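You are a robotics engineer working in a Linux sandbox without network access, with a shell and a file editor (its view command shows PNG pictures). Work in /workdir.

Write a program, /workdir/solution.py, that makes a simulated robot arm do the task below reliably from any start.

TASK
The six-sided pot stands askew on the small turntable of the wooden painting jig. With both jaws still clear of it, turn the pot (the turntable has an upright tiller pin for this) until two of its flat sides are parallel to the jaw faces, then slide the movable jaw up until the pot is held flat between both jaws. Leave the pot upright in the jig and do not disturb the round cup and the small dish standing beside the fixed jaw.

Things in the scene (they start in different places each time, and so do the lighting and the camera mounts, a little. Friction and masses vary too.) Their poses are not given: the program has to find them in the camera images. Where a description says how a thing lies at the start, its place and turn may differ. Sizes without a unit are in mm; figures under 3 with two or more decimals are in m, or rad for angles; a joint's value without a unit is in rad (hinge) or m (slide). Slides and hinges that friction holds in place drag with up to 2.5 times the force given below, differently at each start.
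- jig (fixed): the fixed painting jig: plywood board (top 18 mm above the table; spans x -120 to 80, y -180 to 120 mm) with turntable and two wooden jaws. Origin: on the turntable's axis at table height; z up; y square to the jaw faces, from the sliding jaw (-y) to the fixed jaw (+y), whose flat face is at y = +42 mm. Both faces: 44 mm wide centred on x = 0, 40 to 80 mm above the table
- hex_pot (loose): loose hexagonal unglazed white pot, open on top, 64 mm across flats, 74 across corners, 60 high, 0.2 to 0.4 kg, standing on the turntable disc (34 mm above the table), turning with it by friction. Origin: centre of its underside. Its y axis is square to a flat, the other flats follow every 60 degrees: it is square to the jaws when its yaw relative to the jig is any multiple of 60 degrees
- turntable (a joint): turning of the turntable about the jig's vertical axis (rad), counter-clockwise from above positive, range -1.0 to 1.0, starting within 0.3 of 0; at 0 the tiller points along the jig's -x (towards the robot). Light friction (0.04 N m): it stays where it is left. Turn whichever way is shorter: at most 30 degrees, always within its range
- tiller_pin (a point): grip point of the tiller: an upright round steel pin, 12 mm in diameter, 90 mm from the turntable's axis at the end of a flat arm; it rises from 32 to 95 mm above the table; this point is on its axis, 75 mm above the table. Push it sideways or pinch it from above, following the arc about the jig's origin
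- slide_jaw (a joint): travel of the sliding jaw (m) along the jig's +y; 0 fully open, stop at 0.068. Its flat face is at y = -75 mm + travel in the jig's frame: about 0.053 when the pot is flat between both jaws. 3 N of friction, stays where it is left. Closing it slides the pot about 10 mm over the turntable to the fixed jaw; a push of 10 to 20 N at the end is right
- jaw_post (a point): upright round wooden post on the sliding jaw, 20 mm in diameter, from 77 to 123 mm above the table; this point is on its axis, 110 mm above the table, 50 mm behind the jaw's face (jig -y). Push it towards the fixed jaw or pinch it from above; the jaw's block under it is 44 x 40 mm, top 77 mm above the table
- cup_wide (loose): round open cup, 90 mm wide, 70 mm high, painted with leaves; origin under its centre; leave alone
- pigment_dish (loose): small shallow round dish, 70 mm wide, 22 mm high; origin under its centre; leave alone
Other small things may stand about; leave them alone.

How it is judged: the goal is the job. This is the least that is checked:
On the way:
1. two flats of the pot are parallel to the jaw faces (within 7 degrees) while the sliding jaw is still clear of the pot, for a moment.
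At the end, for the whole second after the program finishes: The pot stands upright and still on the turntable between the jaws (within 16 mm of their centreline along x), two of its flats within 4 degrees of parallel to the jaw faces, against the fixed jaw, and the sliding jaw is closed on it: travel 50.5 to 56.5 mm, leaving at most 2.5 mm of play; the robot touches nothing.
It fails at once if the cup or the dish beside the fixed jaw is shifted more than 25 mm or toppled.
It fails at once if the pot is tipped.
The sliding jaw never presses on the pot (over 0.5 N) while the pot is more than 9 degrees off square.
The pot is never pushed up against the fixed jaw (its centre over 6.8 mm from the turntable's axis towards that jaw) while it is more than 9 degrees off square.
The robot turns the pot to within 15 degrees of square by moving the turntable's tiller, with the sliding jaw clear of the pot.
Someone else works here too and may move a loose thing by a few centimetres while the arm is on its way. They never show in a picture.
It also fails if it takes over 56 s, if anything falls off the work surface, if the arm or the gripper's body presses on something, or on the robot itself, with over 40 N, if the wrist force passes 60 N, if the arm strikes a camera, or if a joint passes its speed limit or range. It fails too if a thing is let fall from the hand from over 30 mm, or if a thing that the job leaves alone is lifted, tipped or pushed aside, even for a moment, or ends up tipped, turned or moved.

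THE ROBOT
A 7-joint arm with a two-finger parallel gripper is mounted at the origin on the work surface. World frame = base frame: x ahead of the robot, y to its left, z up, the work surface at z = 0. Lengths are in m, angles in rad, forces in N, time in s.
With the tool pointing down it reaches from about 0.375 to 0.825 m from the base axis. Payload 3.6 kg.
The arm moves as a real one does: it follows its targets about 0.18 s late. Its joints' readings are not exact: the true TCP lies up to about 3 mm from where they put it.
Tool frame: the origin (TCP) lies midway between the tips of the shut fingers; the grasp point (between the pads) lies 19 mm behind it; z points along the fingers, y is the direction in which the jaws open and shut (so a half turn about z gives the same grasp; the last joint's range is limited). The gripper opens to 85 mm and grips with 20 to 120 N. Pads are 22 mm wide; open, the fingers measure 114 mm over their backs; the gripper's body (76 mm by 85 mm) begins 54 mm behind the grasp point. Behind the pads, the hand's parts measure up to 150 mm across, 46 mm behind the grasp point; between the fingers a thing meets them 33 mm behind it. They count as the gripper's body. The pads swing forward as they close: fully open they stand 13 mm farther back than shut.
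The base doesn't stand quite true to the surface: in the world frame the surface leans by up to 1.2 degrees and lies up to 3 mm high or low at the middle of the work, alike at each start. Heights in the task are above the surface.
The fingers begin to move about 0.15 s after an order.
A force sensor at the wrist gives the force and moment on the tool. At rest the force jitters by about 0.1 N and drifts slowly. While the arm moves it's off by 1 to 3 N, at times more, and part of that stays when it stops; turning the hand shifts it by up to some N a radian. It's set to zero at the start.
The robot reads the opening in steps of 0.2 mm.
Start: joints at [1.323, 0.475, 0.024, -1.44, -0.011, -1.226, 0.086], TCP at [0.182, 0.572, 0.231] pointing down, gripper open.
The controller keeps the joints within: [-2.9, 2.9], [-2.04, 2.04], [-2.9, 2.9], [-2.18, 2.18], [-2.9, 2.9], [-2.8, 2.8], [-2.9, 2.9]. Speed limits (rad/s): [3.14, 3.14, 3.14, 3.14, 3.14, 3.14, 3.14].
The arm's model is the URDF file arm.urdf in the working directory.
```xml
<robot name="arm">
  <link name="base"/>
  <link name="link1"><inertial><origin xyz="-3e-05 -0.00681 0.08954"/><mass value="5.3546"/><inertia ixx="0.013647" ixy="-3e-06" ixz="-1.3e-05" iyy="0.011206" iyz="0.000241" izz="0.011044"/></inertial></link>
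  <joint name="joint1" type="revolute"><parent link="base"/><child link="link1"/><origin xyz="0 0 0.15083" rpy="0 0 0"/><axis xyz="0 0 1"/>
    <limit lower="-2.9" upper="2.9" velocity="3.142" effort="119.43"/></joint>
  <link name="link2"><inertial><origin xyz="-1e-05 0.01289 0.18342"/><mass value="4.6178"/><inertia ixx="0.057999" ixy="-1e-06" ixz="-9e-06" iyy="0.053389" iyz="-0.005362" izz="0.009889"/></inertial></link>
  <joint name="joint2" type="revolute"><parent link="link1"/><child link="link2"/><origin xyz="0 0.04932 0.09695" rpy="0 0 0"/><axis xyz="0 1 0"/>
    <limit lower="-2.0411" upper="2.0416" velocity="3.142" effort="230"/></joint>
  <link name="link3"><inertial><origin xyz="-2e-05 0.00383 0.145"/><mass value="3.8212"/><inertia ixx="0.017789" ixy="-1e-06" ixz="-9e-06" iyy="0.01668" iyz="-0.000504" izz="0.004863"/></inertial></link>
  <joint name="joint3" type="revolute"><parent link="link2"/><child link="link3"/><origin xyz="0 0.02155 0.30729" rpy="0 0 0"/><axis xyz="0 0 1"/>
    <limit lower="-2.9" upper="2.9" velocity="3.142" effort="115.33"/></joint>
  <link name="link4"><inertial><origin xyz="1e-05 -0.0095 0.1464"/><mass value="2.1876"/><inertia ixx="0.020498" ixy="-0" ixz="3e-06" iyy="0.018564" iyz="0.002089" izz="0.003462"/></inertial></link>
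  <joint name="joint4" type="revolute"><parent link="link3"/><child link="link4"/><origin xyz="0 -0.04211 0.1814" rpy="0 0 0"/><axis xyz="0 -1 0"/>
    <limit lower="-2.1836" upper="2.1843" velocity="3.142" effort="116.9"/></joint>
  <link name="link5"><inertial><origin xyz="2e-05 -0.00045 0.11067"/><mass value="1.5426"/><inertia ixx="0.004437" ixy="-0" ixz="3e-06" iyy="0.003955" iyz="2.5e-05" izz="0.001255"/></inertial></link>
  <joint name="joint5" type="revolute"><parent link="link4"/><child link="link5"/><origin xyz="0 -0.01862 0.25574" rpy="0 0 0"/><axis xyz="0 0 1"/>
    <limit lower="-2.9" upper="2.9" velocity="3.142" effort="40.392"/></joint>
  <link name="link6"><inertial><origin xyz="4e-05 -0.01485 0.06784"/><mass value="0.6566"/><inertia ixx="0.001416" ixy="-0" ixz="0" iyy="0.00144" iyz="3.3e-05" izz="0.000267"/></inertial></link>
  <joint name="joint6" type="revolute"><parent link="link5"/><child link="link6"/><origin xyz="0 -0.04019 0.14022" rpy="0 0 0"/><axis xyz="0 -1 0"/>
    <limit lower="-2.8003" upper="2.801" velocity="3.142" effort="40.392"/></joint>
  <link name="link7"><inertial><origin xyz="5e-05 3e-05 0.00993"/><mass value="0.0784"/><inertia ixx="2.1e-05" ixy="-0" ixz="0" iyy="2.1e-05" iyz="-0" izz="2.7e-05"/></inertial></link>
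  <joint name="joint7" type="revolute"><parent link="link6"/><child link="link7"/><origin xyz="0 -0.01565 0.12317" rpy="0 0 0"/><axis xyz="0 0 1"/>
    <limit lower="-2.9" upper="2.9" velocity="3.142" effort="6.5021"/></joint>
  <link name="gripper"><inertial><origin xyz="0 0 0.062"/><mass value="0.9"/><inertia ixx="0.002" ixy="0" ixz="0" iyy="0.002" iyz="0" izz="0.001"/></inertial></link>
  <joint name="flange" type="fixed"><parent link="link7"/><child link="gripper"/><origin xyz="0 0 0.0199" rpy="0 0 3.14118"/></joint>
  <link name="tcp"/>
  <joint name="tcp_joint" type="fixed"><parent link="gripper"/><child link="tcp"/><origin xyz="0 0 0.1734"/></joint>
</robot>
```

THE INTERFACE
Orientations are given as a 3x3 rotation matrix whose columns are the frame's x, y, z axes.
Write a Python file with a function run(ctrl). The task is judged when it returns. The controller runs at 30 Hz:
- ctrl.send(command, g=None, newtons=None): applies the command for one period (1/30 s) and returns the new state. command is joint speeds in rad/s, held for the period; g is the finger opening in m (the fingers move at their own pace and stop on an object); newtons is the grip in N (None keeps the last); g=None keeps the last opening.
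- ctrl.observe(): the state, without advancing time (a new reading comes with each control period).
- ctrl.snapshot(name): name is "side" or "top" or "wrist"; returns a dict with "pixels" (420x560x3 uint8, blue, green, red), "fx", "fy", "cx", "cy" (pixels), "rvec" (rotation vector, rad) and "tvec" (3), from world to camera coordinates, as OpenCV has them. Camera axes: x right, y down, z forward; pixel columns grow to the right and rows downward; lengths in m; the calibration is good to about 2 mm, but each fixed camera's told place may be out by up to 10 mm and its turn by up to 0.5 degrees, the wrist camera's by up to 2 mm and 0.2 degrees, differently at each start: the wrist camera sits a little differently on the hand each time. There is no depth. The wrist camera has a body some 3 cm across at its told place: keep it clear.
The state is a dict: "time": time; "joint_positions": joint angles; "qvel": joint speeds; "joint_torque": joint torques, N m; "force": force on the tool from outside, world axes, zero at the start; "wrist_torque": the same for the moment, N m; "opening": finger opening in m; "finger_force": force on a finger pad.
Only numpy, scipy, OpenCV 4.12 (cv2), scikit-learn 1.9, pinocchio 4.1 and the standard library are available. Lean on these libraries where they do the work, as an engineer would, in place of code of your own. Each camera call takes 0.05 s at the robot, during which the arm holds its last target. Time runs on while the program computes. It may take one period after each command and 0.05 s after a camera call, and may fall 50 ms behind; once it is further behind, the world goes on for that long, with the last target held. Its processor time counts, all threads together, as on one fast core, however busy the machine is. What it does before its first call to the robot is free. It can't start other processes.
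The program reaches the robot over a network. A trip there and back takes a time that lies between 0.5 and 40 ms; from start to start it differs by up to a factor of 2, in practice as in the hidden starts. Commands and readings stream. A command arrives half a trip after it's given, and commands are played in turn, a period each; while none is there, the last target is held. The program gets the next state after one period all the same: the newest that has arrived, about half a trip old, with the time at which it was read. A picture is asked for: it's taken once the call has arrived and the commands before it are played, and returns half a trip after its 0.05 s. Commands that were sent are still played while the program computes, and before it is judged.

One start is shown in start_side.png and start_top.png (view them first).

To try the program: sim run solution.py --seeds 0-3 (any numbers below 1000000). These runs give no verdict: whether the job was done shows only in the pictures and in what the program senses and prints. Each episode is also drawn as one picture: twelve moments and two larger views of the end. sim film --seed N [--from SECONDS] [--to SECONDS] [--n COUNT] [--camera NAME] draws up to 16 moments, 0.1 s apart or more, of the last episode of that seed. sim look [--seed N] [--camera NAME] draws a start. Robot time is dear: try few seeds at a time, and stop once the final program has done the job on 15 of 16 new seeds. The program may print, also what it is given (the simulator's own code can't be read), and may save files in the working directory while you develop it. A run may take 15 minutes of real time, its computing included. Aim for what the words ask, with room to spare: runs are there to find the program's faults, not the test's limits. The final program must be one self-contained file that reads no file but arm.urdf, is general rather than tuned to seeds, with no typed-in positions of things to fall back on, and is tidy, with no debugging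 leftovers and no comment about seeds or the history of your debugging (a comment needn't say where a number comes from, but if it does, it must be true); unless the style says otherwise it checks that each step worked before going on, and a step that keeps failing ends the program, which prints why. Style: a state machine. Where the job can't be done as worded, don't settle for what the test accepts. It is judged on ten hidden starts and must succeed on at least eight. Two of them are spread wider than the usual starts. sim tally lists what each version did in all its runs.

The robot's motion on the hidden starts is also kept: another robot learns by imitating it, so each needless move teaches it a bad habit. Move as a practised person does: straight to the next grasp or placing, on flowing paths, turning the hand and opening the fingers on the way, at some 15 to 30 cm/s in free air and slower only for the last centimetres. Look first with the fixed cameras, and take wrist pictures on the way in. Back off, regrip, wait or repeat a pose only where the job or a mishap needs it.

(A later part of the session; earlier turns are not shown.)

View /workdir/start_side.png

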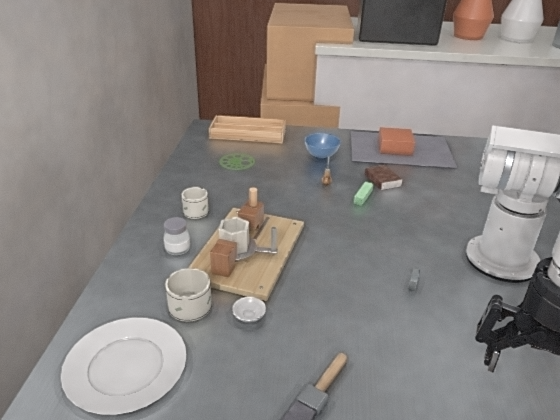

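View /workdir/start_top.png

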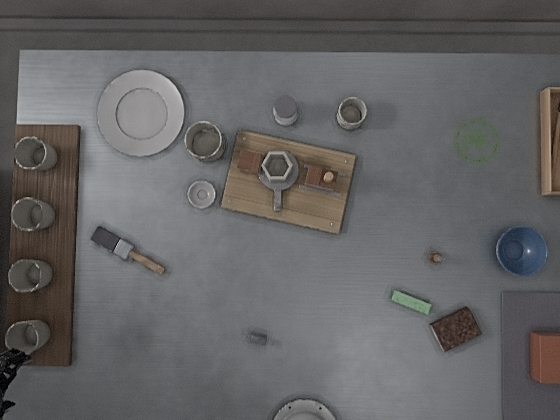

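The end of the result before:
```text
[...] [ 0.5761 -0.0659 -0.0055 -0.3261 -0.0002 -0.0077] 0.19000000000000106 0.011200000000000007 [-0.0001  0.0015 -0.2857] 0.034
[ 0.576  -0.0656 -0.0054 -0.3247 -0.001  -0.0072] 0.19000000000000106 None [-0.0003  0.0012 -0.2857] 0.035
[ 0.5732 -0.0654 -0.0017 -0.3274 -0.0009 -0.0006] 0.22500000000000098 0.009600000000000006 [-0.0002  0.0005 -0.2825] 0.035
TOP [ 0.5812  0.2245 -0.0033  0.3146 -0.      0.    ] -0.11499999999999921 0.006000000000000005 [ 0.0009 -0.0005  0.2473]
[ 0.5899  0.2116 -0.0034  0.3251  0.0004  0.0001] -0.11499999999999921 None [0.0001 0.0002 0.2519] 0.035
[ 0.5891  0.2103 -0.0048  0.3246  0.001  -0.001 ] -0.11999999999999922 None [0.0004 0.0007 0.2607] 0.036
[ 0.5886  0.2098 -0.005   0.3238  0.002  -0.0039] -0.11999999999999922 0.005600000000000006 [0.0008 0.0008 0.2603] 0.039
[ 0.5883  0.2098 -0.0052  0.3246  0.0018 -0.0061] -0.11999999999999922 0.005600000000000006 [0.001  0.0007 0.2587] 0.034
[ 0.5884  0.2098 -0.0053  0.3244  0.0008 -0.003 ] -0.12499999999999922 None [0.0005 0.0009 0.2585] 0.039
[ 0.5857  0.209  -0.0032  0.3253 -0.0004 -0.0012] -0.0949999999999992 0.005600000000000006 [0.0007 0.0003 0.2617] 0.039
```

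```bash
cd /workdir; cat > dev/tail.py <<'E'

import pickle as _pk
class _Log:
    def __init__(s,c): s.c=c;s.log=[];s.shots=[];s.job=None
    def observe(s): return s.c.observe()
    def send(s,*a):
        st=s.c.send(*a);arm=s.job.arm
        s.log.append((st['time'],s.name,arm.target,arm.pose_at(np.array(st['joint_positions'])),np.array(st['force']),st['opening'],st['finger_force'],np.array(st['joint_positions'])));return st
    def snapshot(s,n):
        d=s.c.snapshot(n);s.shots.append((n,d,s.name,s.job.jig));return d
def run(ctrl):
    cv2.setNumThreads(1);np.set_printoptions(precision=4,suppress=True,linewidth=170)
    L=_Log(ctrl);job=Job(L);L.job=job
    def deco(n):
        f=getattr(job,n)
        def g():
            L.name=n
            try: return f()
            finally: print('%5.2f %-10s'%(job.arm.state['time'],n),job.jig,'til',job.tiller and round(job.tiller,3),'trav',job.travel and round(job.travel,4),'pot',job.pot,'F',job.arm.force.round(1))
        g.__name__=n;setattr(job,n,g)
    for n in 'survey approach take_pin turn_pot leave_pin take_post close_jaw withdraw recover'.split(): deco(n)
    try: job.run()
    finally:
        k=int(abs(L.shots[0][1]['tvec'][0])*1e6);print('key',k)
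        _pk.dump((L.log,L.shots),open('/workdir/data/r_%d.pkl'%k,'wb'))
E
cat solution.py dev/tail.py > dev_run.py; sim run dev_run.py --seeds 0-1
```

```text
seed 0: ran (12.48 s, 0.07 s of it while the program computed)
  peaks (forces smoothed over 0.04 s; joint_speed as a share of its limit): {'wrist_N': 20.7, 'joint_speed': 0.32}
  printed:
     0.00 survey     [ 0.5829 -0.0624 -0.0017 -0.346   0.     -0.    ] til 0.2 trav 0.01 pot None F [0. 0. 0.]
     2.95 approach   [ 0.5765 -0.0659 -0.0051 -0.3265  0.0021 -0.0106] til 0.185 trav 0.01 pot [-0.      0.0019 -0.2852] F [ 1.4 -1.3  0.2]
     4.21 take_pin   [ 0.5765 -0.0659 -0.0051 -0.3265  0.0021 -0.0106] til 0.185 trav 0.01 pot [-0.      0.0019 -0.2852] F [ 0.2 -0.9  5.6]
     4.92 turn_pot   [ 0.5765 -0.0659 -0.0051 -0.3265  0.0021 -0.0106] til 0.451 trav 0.01 pot [-0.0013  0.0017 -0.0152] F [ 0.8  0.2 19.5]
     5.47 leave_pin  [ 0.5765 -0.0659 -0.0051 -0.3265  0.0021 -0.0106] til 0.451 trav 0.01 pot [-0.0013  0.0017 -0.0152] F [ 0.3 -0.7 -1.3]
     7.03 take_post  [ 0.5765 -0.0659 -0.0051 -0.3265  0.0021 -0.0106] til 0.451 trav 0.01 pot [-0.0018  0.0012 -0.0058] F [-0.  -3.8  4.1]
    10.09 close_jaw  [ 0.5765 -0.0659 -0.0051 -0.3265  0.0021 -0.0106] til 0.451 trav 0.0526 pot [-0.0018  0.0012 -0.0058] F [  0.3 -16.4   6.6]
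    11.12 withdraw   [ 0.5765 -0.0659 -0.0051 -0.3265  0.0021 -0.0106] til 0.451 trav 0.052 pot [-0.0022  0.0098 -0.0001] F [ 0.  -1.7  0.1]
    Done: pot -0.0 deg off square and -2.2 mm off the centreline, jaw travel 52.0 mm.
    key 35756
seed 1: ran (12.34 s, 0.06 s of it while the program computed)
  peaks (forces smoothed over 0.04 s; joint_speed as a share of its limit): {'wrist_N': 23.0, 'joint_speed': 0.35}
  printed:
     0.00 survey     [ 0.5812  0.2245 -0.0033  0.3146 -0.      0.    ] til -0.115 trav 0.006 pot None F [0. 0. 0.]
     2.21 approach   [ 0.5891  0.2104 -0.005   0.3246  0.0017 -0.0031] til -0.125 trav 0.006 pot [0.0005 0.0008 0.2644] F [ 0.1  0.6 -0.6]
     3.47 take_pin   [ 0.5891  0.2104 -0.005   0.3246  0.0017 -0.0031] til -0.125 trav 0.006 pot [0.0005 0.0008 0.2644] F [-1.3 -0.1  4.8]
     4.52 turn_pot   [ 0.5891  0.2104 -0.005   0.3246  0.0017 -0.0031] til -0.385 trav 0.006 pot [0.0002 0.0008 0.0136] F [-0.9 -0.6 14. ]
     5.07 leave_pin  [ 0.5891  0.2104 -0.005   0.3246  0.0017 -0.0031] til -0.385 trav 0.006 pot [0.0002 0.0008 0.0136] F [-1.7 -0.2 -1.3]
     6.88 take_post  [ 0.5891  0.2104 -0.005   0.3246  0.0017 -0.0031] til -0.385 trav 0.0056 pot [-0.0017  0.      0.0108] F [-0.5 -1.4  2.1]
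     9.95 close_jaw  [ 0.5891  0.2104 -0.005   0.3246  0.0017 -0.0031] til -0.385 trav 0.0518 pot [-0.0017  0.      0.0108] F [  4.2 -13.3  18.1]
    10.98 withdraw   [ 0.5891  0.2104 -0.005   0.3246  0.0017 -0.0031] til -0.385 trav 0.0524 pot [-0.002   0.011   0.0031] F [-1.7 -0.4  0.3]
    Done: pot +0.2 deg off square and -2.0 mm off the centreline, jaw travel 52.4 mm.
    key 60634
seed 0 drawn, picture: /workdir/pics/film_16_0.png
seed 1 drawn, picture: /workdir/pics/film_16_1.png
2 run
```

View /workdir/pics/film_16_0.png

```bash
cd /workdir; cat > dev/t6.py <<'E'
import pickle,sys,numpy as np
np.set_printoptions(precision=1,suppress=True,linewidth=170,floatmode='fixed')
log,shots=pickle.load(open('data/r_%s.pkl'%sys.argv[1],'rb'))
st=int(sys.argv[2]) if len(sys.argv)>2 else 2
for i in range(1,len(log),st):
    t,n,tg,p,F,o,ff,q=log[i];dt=max(t-log[i-1][0],1e-3)
    print('%5.2f %-9s'%(t,n),tg[:3]*1e3,(p-tg)[:3]*1e3,'v%4.0f'%(np.linalg.norm((p-log[i-1][3])[:3])/dt*1e3),F,'%.1f %.0f'%(o*1e3,ff))
print(log[-1][-1].round(2).tolist())
E
python dev/t6.py 60634
```

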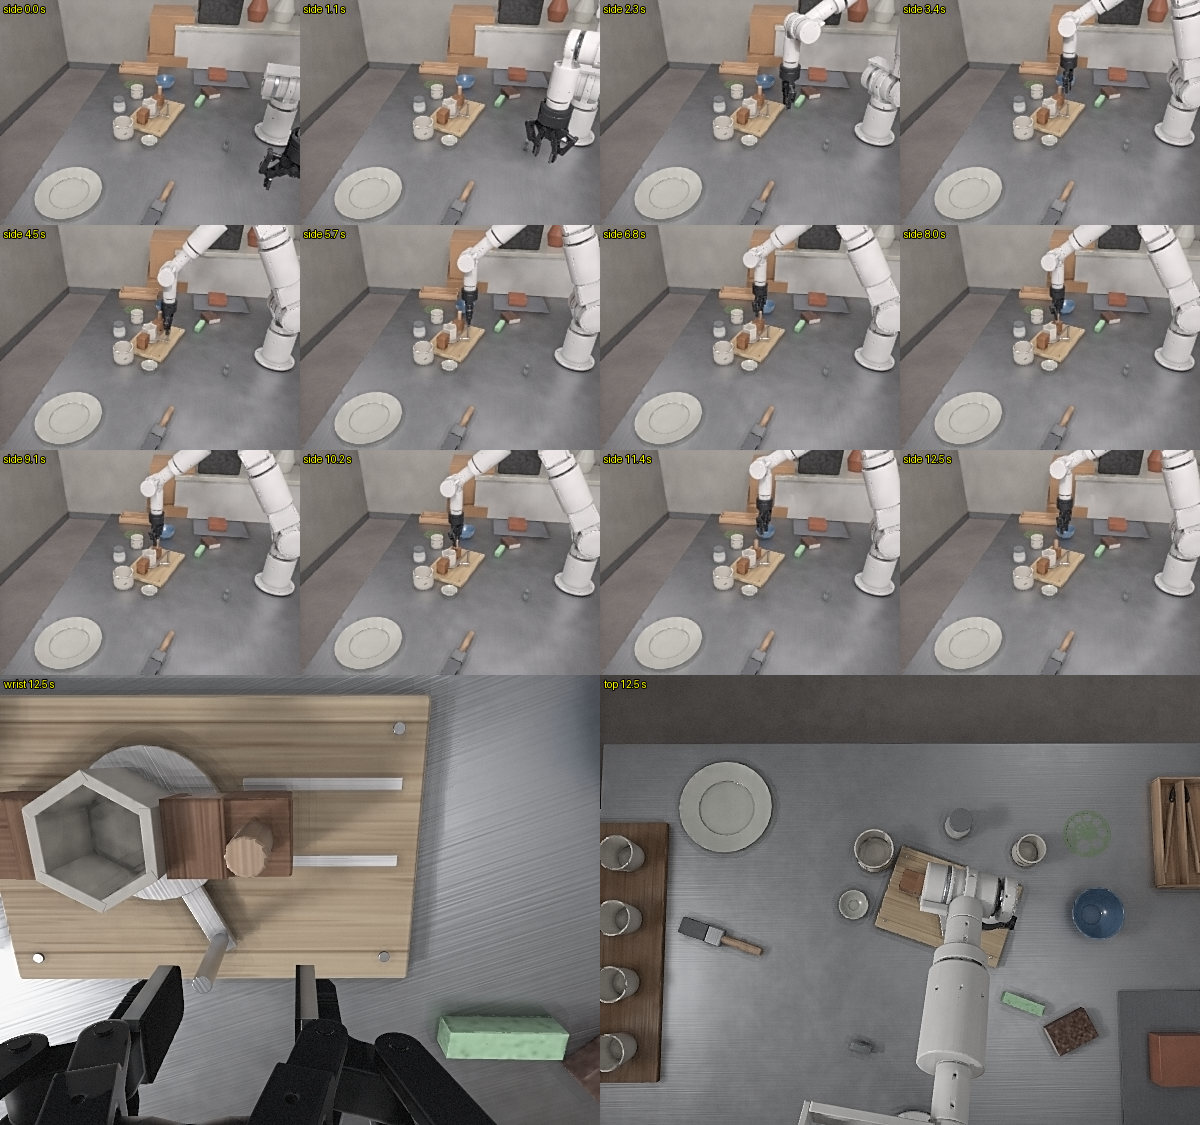

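```text
 0.17 approach  [182.0 571.8 231.6] [-0.1 -1.0 -4.2] v   1 [-0.2  0.2 -0.1] 85.4 0
 0.24 approach  [182.9 570.8 231.4] [-1.0  0.0 -4.0] v   2 [-0.3  0.2 -0.2] 85.4 0
 0.31 approach  [185.1 568.1 231.0] [-3.0  2.6 -3.5] v   6 [-0.3  0.4 -0.2] 79.8 0
 0.38 approach  [189.2 563.3 230.1] [-6.5  7.1 -2.5] v  13 [-0.8  0.8 -0.5] 71.0 0
 0.44 approach  [195.4 556.0 228.8] [-11.3  12.5  -0.9] v  42 [-0.6  0.5 -0.2] 61.5 0
 0.51 approach  [203.7 546.3 227.1] [-17.4  18.5   0.7] v  72 [-0.6  1.3  0.6] 51.6 0
 0.57 approach  [213.9 534.3 224.9] [-24.5  25.0   2.3] v 104 [-2.4  1.8  0.7] 41.4 0
 0.64 approach  [225.5 520.7 222.5] [-27.5  29.7   3.7] v 210 [-0.9  0.6 -0.7] 36.1 0
 0.71 approach  [237.8 506.3 220.0] [-28.9  32.9   4.8] v 240 [-0.1  0.5 -1.2] 36.0 0
 0.78 approach  [250.2 491.7 217.4] [-30.3  35.1   5.4] v 257 [-0.5  1.0 -1.5] 36.0 0
 0.84 approach  [262.6 477.1 214.8] [-30.8  36.2   5.8] v 275 [-0.9  0.4  0.2] 36.0 0
 0.91 approach  [275.0 462.5 212.2] [-30.9  36.7   6.0] v 286 [-0.8  1.1 -0.9] 36.0 0
 0.97 approach  [287.5 447.9 209.6] [-30.4  36.6   6.1] v 297 [ 0.3 -0.1 -0.5] 36.0 0
 1.04 approach  [299.9 433.4 207.0] [-29.5  36.2   6.1] v 305 [-1.1 -0.1  1.2] 36.0 0
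 1.11 approach  [312.3 418.8 204.4] [-28.2  35.4   6.2] v 315 [-1.5  0.6 -0.6] 36.0 0
 1.18 approach  [324.7 404.2 201.8] [-27.2  34.5   6.2] v 300 [-1.2 -0.7 -1.4] 36.0 0
 1.24 approach  [337.2 389.6 199.2] [-27.8  34.9   6.2] v 282 [-1.1  0.2 -0.3] 36.0 0
 1.31 approach  [349.6 375.0 196.6] [-27.9  34.8   6.2] v 291 [-1.1  0.5  1.2] 36.0 0
 1.38 approach  [362.0 360.4 194.0] [-28.0  34.8   6.2] v 290 [0.0 0.9 0.4] 36.0 0
 1.44 approach  [374.4 345.8 191.4] [-28.1  34.7   6.2] v 289 [ 1.1  0.8 -0.9] 36.0 0
 1.51 approach  [386.8 331.3 188.8] [-28.3  34.6   6.2] v 290 [-0.9  0.3  0.2] 36.0 0
 1.57 approach  [399.3 316.7 186.2] [-28.4  34.6   6.5] v 289 [-1.0  1.0 -1.3] 36.0 0
 1.64 approach  [411.7 302.1 183.6] [-28.4  34.6   7.5] v 287 [-1.7  1.7 -0.9] 36.0 0
 1.71 approach  [424.1 287.5 181.0] [-28.4  34.7   8.7] v 288 [-1.4 -0.3 -0.5] 36.0 0
 1.77 approach  [436.5 272.9 178.4] [-28.5  34.7   9.2] v 289 [-1.7  0.6 -0.2] 36.0 0
 1.84 approach  [448.8 258.5 175.9] [-28.8  34.3   9.0] v 290 [-0.6  0.6  1.9] 36.0 0
 1.91 approach  [460.5 244.8 173.4] [-29.3  32.4   8.0] v 291 [-0.2  0.7  0.7] 36.0 0
 1.98 approach  [470.7 232.8 171.3] [-28.4  29.3   7.0] v 282 [-1.1  0.3  0.0] 36.0 0
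 2.04 approach  [479.1 222.9 169.5] [-25.4  25.5   6.3] v 265 [-1.3  0.2  0.1] 36.0 0
 2.11 approach  [485.4 215.5 168.2] [-21.2  20.5   5.4] v 238 [-1.2  0.3 -0.5] 36.0 0
 2.17 approach  [489.6 210.6 167.4] [-16.7  14.7   4.4] v 200 [ 0.6  0.9 -0.4] 36.0 0
 2.30 take_pin  [491.9 207.9 166.8] [-7.3  4.0  2.4] v 131 [ 0.2 -0.2 -0.1] 36.0 0
 2.37 take_pin  [493.3 205.9 165.8] [-5.4  3.2  2.5] v  56 [-0.5  0.1 -0.1] 36.0 0
 2.43 take_pin  [494.8 203.0 162.7] [-4.7  4.3  4.7] v  43 [-1.3 -0.2  0.0] 36.0 0
 2.50 take_pin  [497.0 199.0 156.6] [-4.9  6.7  9.2] v  47 [-0.9  0.6  0.3] 36.0 0
 2.57 take_pin  [499.0 195.2 147.4] [-4.4  8.6 15.8] v  68 [-1.3  0.4 -0.2] 36.0 0
 2.63 take_pin  [500.2 192.9 135.5] [-2.1  8.6 23.3] v 100 [-0.4  0.5  1.3] 36.0 0
 2.70 take_pin  [500.5 192.4 121.8] [-0.7  5.7 28.9] v 148 [-0.9 -0.4  1.2] 36.0 0
 2.77 take_pin  [500.5 192.4 107.3] [ 0.5  2.5 32.7] v 173 [-1.3 -0.4  0.9] 36.0 0
 2.83 take_pin  [500.6 192.4  93.2] [ 1.2  1.2 34.3] v 193 [-0.7 -0.1  0.5] 36.0 0
 2.90 take_pin  [500.6 192.5  81.0] [ 1.5  0.5 33.1] v 203 [-1.4  0.3  0.0] 36.0 0
 2.97 take_pin  [500.7 192.5  71.6] [ 1.6  0.1 29.2] v 198 [-1.6  0.1 -0.1] 36.0 0
 3.03 take_pin  [500.7 192.5  65.3] [ 1.5 -0.2 23.3] v 176 [-0.5 -0.1 -0.5] 36.0 0
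 3.10 take_pin  [500.7 192.5  61.9] [ 1.4 -0.4 16.5] v 143 [-1.1 -0.1 -0.7] 36.0 0
 3.17 take_pin  [500.7 192.5  60.8] [ 1.2 -0.6 10.1] v 103 [-1.1  0.1 -0.5] 36.0 0
 3.23 take_pin  [500.7 192.5  60.7] [ 0.9 -0.8  5.3] v  64 [-0.6  0.2 -1.0] 36.0 0
 3.30 take_pin  [500.7 192.5  60.7] [ 0.7 -0.9  2.6] v  33 [-1.2 -0.0 -0.4] 34.6 0
 3.37 take_pin  [500.7 192.5  60.7] [ 0.7 -1.0  1.3] v  16 [-1.2  0.1 -0.2] 25.3 0
 3.43 take_pin  [500.7 192.5  60.7] [ 0.6 -1.0  0.7] v   8 [-1.1  0.1  0.0] 15.2 0
 3.55 turn_pot  [500.7 192.5  60.7] [ 0.6 -1.1  0.6] v   0 [-0.8 -0.0  2.7] 11.3 25
 3.62 turn_pot  [500.5 193.3  60.7] [ 0.7 -1.9  0.6] v   1 [-0.8 -0.2  4.7] 11.3 25
 3.68 turn_pot  [500.1 195.8  60.7] [ 1.2 -4.4  0.6] v   0 [-0.7 -0.4  5.6] 11.3 25
 3.75 turn_pot  [499.5 200.3  60.7] [ 1.7 -8.6  0.5] v   7 [-0.1 -0.5  9.9] 11.3 25
 3.82 turn_pot  [499.0 205.7  60.7] [  1.9 -12.6   0.4] v  29 [-0.2 -0.3 14.9] 11.3 26
 3.88 turn_pot  [498.9 210.8  60.7] [  1.4 -14.1   0.4] v  57 [-1.0 -0.8 14.4] 11.3 26
 3.95 turn_pot  [499.0 214.1  60.7] [  0.9 -13.1   0.4] v  68 [-1.9 -0.9 13.0] 11.3 26
 4.02 turn_pot  [499.1 215.6  60.7] [  0.5 -10.1   0.4] v  64 [-1.3 -0.4 14.0] 11.3 26
 4.08 turn_pot  [499.1 215.7  60.7] [ 0.5 -6.8  0.4] v  48 [-0.9 -0.7 14.4] 11.3 26
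 4.15 turn_pot  [499.1 215.7  60.7] [ 0.5 -4.7  0.4] v  28 [-0.6 -0.9 14.5] 11.3 26
 4.22 turn_pot  [499.1 215.7  60.7] [ 0.5 -3.6  0.4] v  13 [-0.9 -1.0 14.3] 11.3 26
 4.28 turn_pot  [499.1 215.7  60.7] [ 0.6 -3.1  0.4] v   6 [-0.9 -0.6 14.0] 11.3 26
 4.35 turn_pot  [499.1 215.7  60.7] [ 0.6 -2.8  0.4] v   3 [-1.1 -0.5 14.4] 11.3 26
 4.42 turn_pot  [499.1 215.7  60.7] [ 0.6 -2.7  0.4] v   1 [-0.9 -0.7 14.3] 11.3 26
 4.48 turn_pot  [499.1 215.7  60.7] [ 0.6 -2.7  0.4] v   1 [-1.1 -0.6 14.1] 11.3 26
 4.60 leave_pin [499.1 215.7  60.7] [ 0.6 -2.6  0.4] v   0 [-0.9 -0.6 13.9] 11.3 26
 4.67 leave_pin [499.1 215.7  60.7] [ 0.6 -2.6  0.4] v   0 [-1.1 -0.7 14.0] 11.3 26
 4.73 leave_pin [499.1 215.7  60.7] [ 0.6 -2.5  0.2] v   7 [-0.2 -2.1  2.8] 12.7 0
 4.80 leave_pin [499.1 215.7  60.8] [-1.7 -1.7 -1.1] v  29 [-1.1  0.7  0.1] 22.2 0
 4.87 leave_pin [499.1 215.7  62.6] [-1.4 -1.4 -3.1] v  10 [-0.9  0.2 -0.1] 27.9 0
 4.93 leave_pin [499.0 215.7  68.7] [-0.8 -1.3 -9.2] v   5 [-0.7  0.2  0.1] 28.1 0
 5.00 leave_pin [499.0 215.7  80.1] [ -1.8  -1.5 -20.0] v  20 [-1.3 -0.2 -0.8] 28.1 0
 5.07 leave_pin [499.0 215.7  95.5] [ -2.4  -1.4 -31.0] v  88 [-1.7 -0.2 -1.3] 28.1 0
 5.13 take_post [499.1 215.5 112.1] [ -2.0  -0.8 -37.8] v 165 [-0.6  0.3 -0.7] 28.1 0
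 5.20 take_post [500.3 214.3 126.7] [ -2.7   0.7 -39.4] v 205 [-1.5  0.3 -0.5] 28.1 0
 5.27 take_post [503.7 211.1 136.8] [ -5.4   4.0 -35.0] v 218 [-0.9  0.2 -0.9] 33.9 0
 5.33 take_post [509.7 205.5 141.7] [-10.3   9.8 -26.2] v 199 [-2.0 -0.2  0.3] 41.7 0
 5.40 take_post [518.7 197.2 142.8] [-17.4  18.3 -16.5] v 152 [-1.7 -0.5  0.1] 42.0 0
 5.47 take_post [530.5 186.3 142.8] [-24.5  25.7  -9.5] v 159 [-1.9  0.7  0.6] 42.0 0
 5.53 take_post [544.5 173.3 142.8] [-30.7  30.8  -4.5] v 189 [-1.3  0.7  0.8] 42.0 0
 5.60 take_post [559.8 159.2 142.8] [-36.2  35.2  -1.2] v 224 [-1.7  1.4 -0.4] 42.0 0
 5.67 take_post [575.3 144.8 142.9] [-39.0  38.3   0.1] v 263 [-1.2 -0.1 -0.3] 42.0 0
 5.73 take_post [589.9 131.3 142.9] [-39.5  39.1   0.6] v 292 [-1.8  1.5 -0.2] 42.0 0
 5.80 take_post [602.6 119.6 142.9] [-37.3  37.4   0.8] v 303 [-0.9  0.3 -0.4] 42.0 0
 5.87 take_post [612.7 110.3 142.9] [-31.9  33.3   0.8] v 308 [-0.7  0.3 -0.0] 42.0 0
 5.98 take_post [619.9 103.6 142.6] [-17.9  14.4   1.1] v 267 [-1.6 -3.0 -0.7] 42.0 0
 6.05 take_post [624.2  99.5 140.7] [-15.1  10.7   3.3] v 133 [-0.4 -2.3  0.9] 42.0 0
 6.12 take_post [626.2  97.6 135.9] [-11.0  10.5   7.1] v  97 [-0.8  1.1 -0.1] 42.0 0
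 6.18 take_post [626.8  97.1 128.2] [-6.8  7.5 13.0] v  93 [-0.5  0.4  0.6] 42.0 0
 6.25 take_post [626.8  97.1 118.5] [-4.1  3.0 18.6] v 107 [-0.8  0.9  1.0] 42.0 0
 6.32 take_post [626.8  97.1 108.4] [-1.7  0.8 22.7] v 101 [-1.5 -0.3 -0.5] 42.0 0
 6.38 take_post [626.9  97.1  99.5] [ 1.2  0.8 24.1] v 127 [-0.6  0.3  0.3] 42.0 0
 6.45 take_post [626.9  97.1  93.2] [ 1.2  0.3 20.9] v 146 [-0.4 -0.1 -0.6] 42.0 0
 6.52 take_post [626.9  97.1  89.9] [ 0.8 -0.2 15.2] v 129 [-1.0 -0.3 -0.4] 42.0 0
 6.58 take_post [626.9  97.1  89.0] [ 0.4 -0.4  9.1] v  98 [-1.2  0.1 -0.2] 42.0 0
 6.65 take_post [626.9  97.1  88.9] [ 0.2 -0.5  4.5] v  60 [-0.9 -0.2 -0.4] 42.0 0
 6.72 take_post [626.9  97.1  88.9] [ 0.1 -0.5  2.1] v  29 [-1.2 -0.4 -0.1] 40.6 0
 6.78 take_post [626.9  97.1  88.9] [ 0.2 -0.6  1.0] v  14 [-1.1  0.0 -0.3] 31.2 0
 6.85 take_post [626.9  97.1  88.9] [ 0.2 -0.9  0.5] v  10 [-1.1 -0.8  2.2] 21.2 4
 6.92 close_jaw [626.8  97.4  88.9] [ 0.6 -1.8  0.6] v   1 [-0.8 -1.3  6.2] 18.9 40
 6.98 close_jaw [626.5  98.2  88.9] [ 0.8 -2.6  0.7] v   0 [-0.7 -1.6  4.0] 18.9 40
 7.05 close_jaw [626.0  99.7  88.9] [ 1.3 -4.2  0.6] v   1 [-0.4 -1.5  5.7] 18.9 40
 7.12 close_jaw [625.1 102.3  88.9] [ 2.2 -6.8  0.6] v   1 [-0.8 -1.0  8.2] 18.9 40
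 7.18 close_jaw [623.9 106.1  89.0] [  3.5 -10.6   0.6] v   0 [-0.3 -2.8  9.3] 18.9 41
 7.25 close_jaw [622.3 110.9  89.0] [  5.1 -15.4   0.6] v   0 [ 1.5 -3.6  9.4] 18.9 41
 7.32 close_jaw [620.4 116.3  89.0] [  6.4 -19.0   0.5] v  38 [ 1.0 -7.6 16.6] 18.9 41
 7.38 close_jaw [618.6 121.8  89.0] [  7.0 -20.9   0.4] v  62 [ 0.6 -7.6 20.7] 18.9 42
 7.45 close_jaw [616.8 127.0  89.0] [  7.3 -21.4   0.4] v  76 [ 1.2 -7.4 21.2] 18.9 42
 7.52 close_jaw [615.4 131.3  89.0] [  7.1 -20.6   0.4] v  82 [ 0.7 -7.3 20.9] 18.9 42
 7.58 close_jaw [614.3 134.5  89.0] [  6.5 -18.7   0.3] v  79 [ 0.7 -7.1 20.5] 18.9 42
 7.65 close_jaw [613.6 136.5  89.0] [  5.8 -16.2   0.3] v  69 [ 0.9 -7.3 20.4] 18.9 42
 7.72 close_jaw [613.2 137.7  89.0] [  4.9 -13.7   0.3] v  54 [ 1.1 -6.5 20.6] 18.9 42
 7.78 close_jaw [613.0 138.3  89.0] [  4.3 -11.5   0.3] v  39 [ 0.8 -6.8 20.5] 18.9 42
 7.85 close_jaw [612.9 138.8  89.0] [  3.9 -10.3   0.3] v  25 [ 0.6 -5.9 20.2] 18.9 42
 7.92 close_jaw [612.7 139.3  89.0] [ 3.7 -9.6  0.3] v  16 [ 0.7 -6.3 20.3] 18.9 42
 7.98 close_jaw [612.5 139.8  89.0] [ 3.6 -9.3  0.2] v  12 [ 1.0 -6.3 20.5] 18.9 42
 8.05 close_jaw [612.4 140.3  89.0] [ 3.6 -9.3  0.3] v   8 [ 1.2 -6.5 20.2] 18.9 42
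 8.12 close_jaw [612.2 140.8  89.0] [ 3.6 -9.3  0.2] v   8 [ 1.3 -6.8 20.4] 18.9 42
 8.18 close_jaw [612.0 141.3  89.0] [ 3.6 -9.3  0.2] v   8 [ 1.6 -6.7 20.2] 18.9 42
 8.25 close_jaw [611.9 141.8  89.0] [ 3.6 -9.3  0.3] v   8 [ 1.2 -6.8 20.1] 18.9 42
 8.32 close_jaw [611.7 142.3  89.0] [ 3.6 -9.3  0.2] v   8 [ 1.1 -6.9 20.2] 18.9 42
 8.38 close_jaw [611.5 142.8  89.0] [ 3.6 -9.3  0.2] v   8 [ 1.3 -6.8 20.4] 18.9 42
 8.45 close_jaw [611.3 143.3  89.0] [ 3.6 -9.3  0.2] v   8 [ 1.5 -6.6 20.0] 18.9 42
 8.52 close_jaw [611.2 143.8  89.0] [ 3.7 -9.3  0.2] v   8 [ 1.0 -6.7 20.3] 18.9 42
 8.58 close_jaw [611.0 144.3  89.0] [ 3.7 -9.3  0.2] v   8 [ 1.3 -6.6 20.1] 18.9 42
 8.65 close_jaw [610.8 144.8  89.0] [ 3.7 -9.3  0.2] v   8 [ 1.2 -6.6 20.0] 18.9 42
 8.72 close_jaw [610.7 145.3  89.0] [ 3.7 -9.3  0.2] v   8 [ 1.2 -6.7 20.0] 18.9 42
 8.78 close_jaw [610.5 145.8  89.0] [ 3.7 -9.3  0.2] v   8 [ 1.3 -6.7 20.0] 18.9 42
 8.85 close_jaw [610.3 146.3  89.0] [ 3.7 -9.3  0.2] v   8 [ 1.4 -6.7 20.1] 18.9 42
 8.92 close_jaw [610.2 146.8  89.0] [ 3.7 -9.3  0.2] v   8 [ 1.0 -6.6 20.0] 18.9 42
 8.98 close_jaw [610.0 147.4  89.0] [ 3.7 -9.3  0.2] v   8 [ 1.2 -6.6 20.0] 18.9 42
 9.05 close_jaw [609.8 147.9  89.0] [ 3.7 -9.3  0.2] v   8 [ 1.5 -6.7 19.9] 18.9 42
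 9.12 close_jaw [609.6 148.4  89.0] [ 3.7 -9.3  0.2] v   8 [ 1.3 -6.8 20.1] 18.9 42
 9.18 close_jaw [609.5 148.9  89.0] [ 3.7 -9.3  0.2] v   8 [ 1.5 -6.8 20.1] 18.9 42
 9.25 close_jaw [609.3 149.4  89.0] [ 3.7 -9.3  0.2] v   8 [ 1.6 -6.6 20.1] 18.9 42
 9.32 close_jaw [609.1 149.9  89.0] [ 3.7 -9.3  0.2] v   8 [ 1.3 -6.5 19.9] 18.9 42
 9.38 close_jaw [609.0 150.4  89.0] [ 3.7 -9.3  0.2] v   7 [ 1.3 -7.6 19.5] 18.9 42
 9.45 close_jaw [608.8 150.9  89.0] [ 3.9 -9.8  0.2] v   0 [ 1.8 -8.4 19.7] 18.9 42
 9.52 close_jaw [608.6 151.4  89.0] [  4.1 -10.3   0.2] v   0 [ 2.1 -9.2 19.5] 18.9 42
 9.58 close_jaw [608.5 151.9  89.0] [  4.3 -10.8   0.2] v   0 [  2.3 -10.0  19.3] 18.9 42
 9.65 close_jaw [608.3 152.4  89.0] [  4.4 -11.2   0.2] v   0 [  2.7 -10.9  19.1] 18.9 42
 9.72 close_jaw [608.2 152.7  89.0] [  4.5 -11.6   0.2] v   0 [  3.4 -11.7  18.8] 18.9 42
 9.78 close_jaw [608.1 153.0  89.0] [  4.6 -11.8   0.2] v   1 [  3.8 -12.3  18.5] 18.9 42
 9.85 close_jaw [608.0 153.2  89.0] [  4.7 -12.0   0.2] v   0 [  3.8 -12.7  18.4] 18.9 42
 9.92 close_jaw [608.0 153.3  89.0] [  4.7 -12.2   0.2] v   0 [  4.1 -13.3  18.1] 18.9 42
 9.98 withdraw  [608.0 153.4  89.0] [  4.8 -12.2   0.2] v   0 [  4.4 -13.2  18.1] 18.9 42
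10.05 withdraw  [608.0 153.4  89.0] [  4.8 -12.2   0.2] v   0 [  4.5 -13.4  18.1] 18.9 42
10.12 withdraw  [608.0 153.4  89.0] [  4.8 -12.1   0.0] v   8 [ 7.2 -9.4  7.9] 20.3 4
10.18 withdraw  [608.0 153.4  89.1] [ 2.2 -7.9 -1.7] v  77 [ 1.1 -3.9 -1.8] 29.8 2
10.25 withdraw  [608.0 153.1  90.7] [ 0.5 -3.3 -4.1] v  66 [-1.1  0.2  0.3] 39.7 0
10.32 withdraw  [608.3 152.2  96.4] [-0.3 -0.9 -9.9] v  12 [ 0.9 -3.4 -2.2] 42.0 2
10.38 withdraw  [608.9 150.4 106.9] [ -2.0   0.5 -19.8] v  33 [ 2.2 -2.9 -3.3] 42.0 2
10.45 withdraw  [609.6 148.1 121.2] [ -4.7   2.2 -30.1] v  81 [ 0.2 -3.3 -3.5] 42.0 2
10.52 withdraw  [609.9 145.3 136.6] [ -4.7   5.0 -36.2] v 160 [-0.6 -2.0 -2.5] 42.0 0
10.58 withdraw  [607.0 141.9 150.1] [ -0.4   8.2 -36.6] v 204 [-0.2  0.7 -0.6] 42.0 0
10.65 withdraw  [600.0 137.8 159.4] [  6.6  10.7 -32.3] v 207 [-0.2  0.2 -0.5] 42.0 0
10.72 withdraw  [590.4 133.8 164.0] [ 14.0  11.8 -24.1] v 196 [-1.5 -0.4 -0.1] 42.0 0
10.78 withdraw  [581.4 130.6 165.0] [ 20.1  11.8 -13.4] v 177 [0.6 1.2 0.7] 42.0 0
10.85 withdraw  [575.8 128.7 165.0] [18.6 10.8 -6.3] v 151 [-1.1  1.0  1.1] 42.0 0
10.92 withdraw  [574.1 128.1 165.0] [12.0  7.9 -2.9] v 143 [-0.7  0.4  0.7] 42.0 0
10.98 withdraw  [574.0 128.1 165.0] [ 5.0  4.6 -1.3] v 106 [-1.7 -0.4  0.3] 42.0 0
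[0.33, 0.54, -0.05, -1.53, 0.03, -1.08, -0.05]
```

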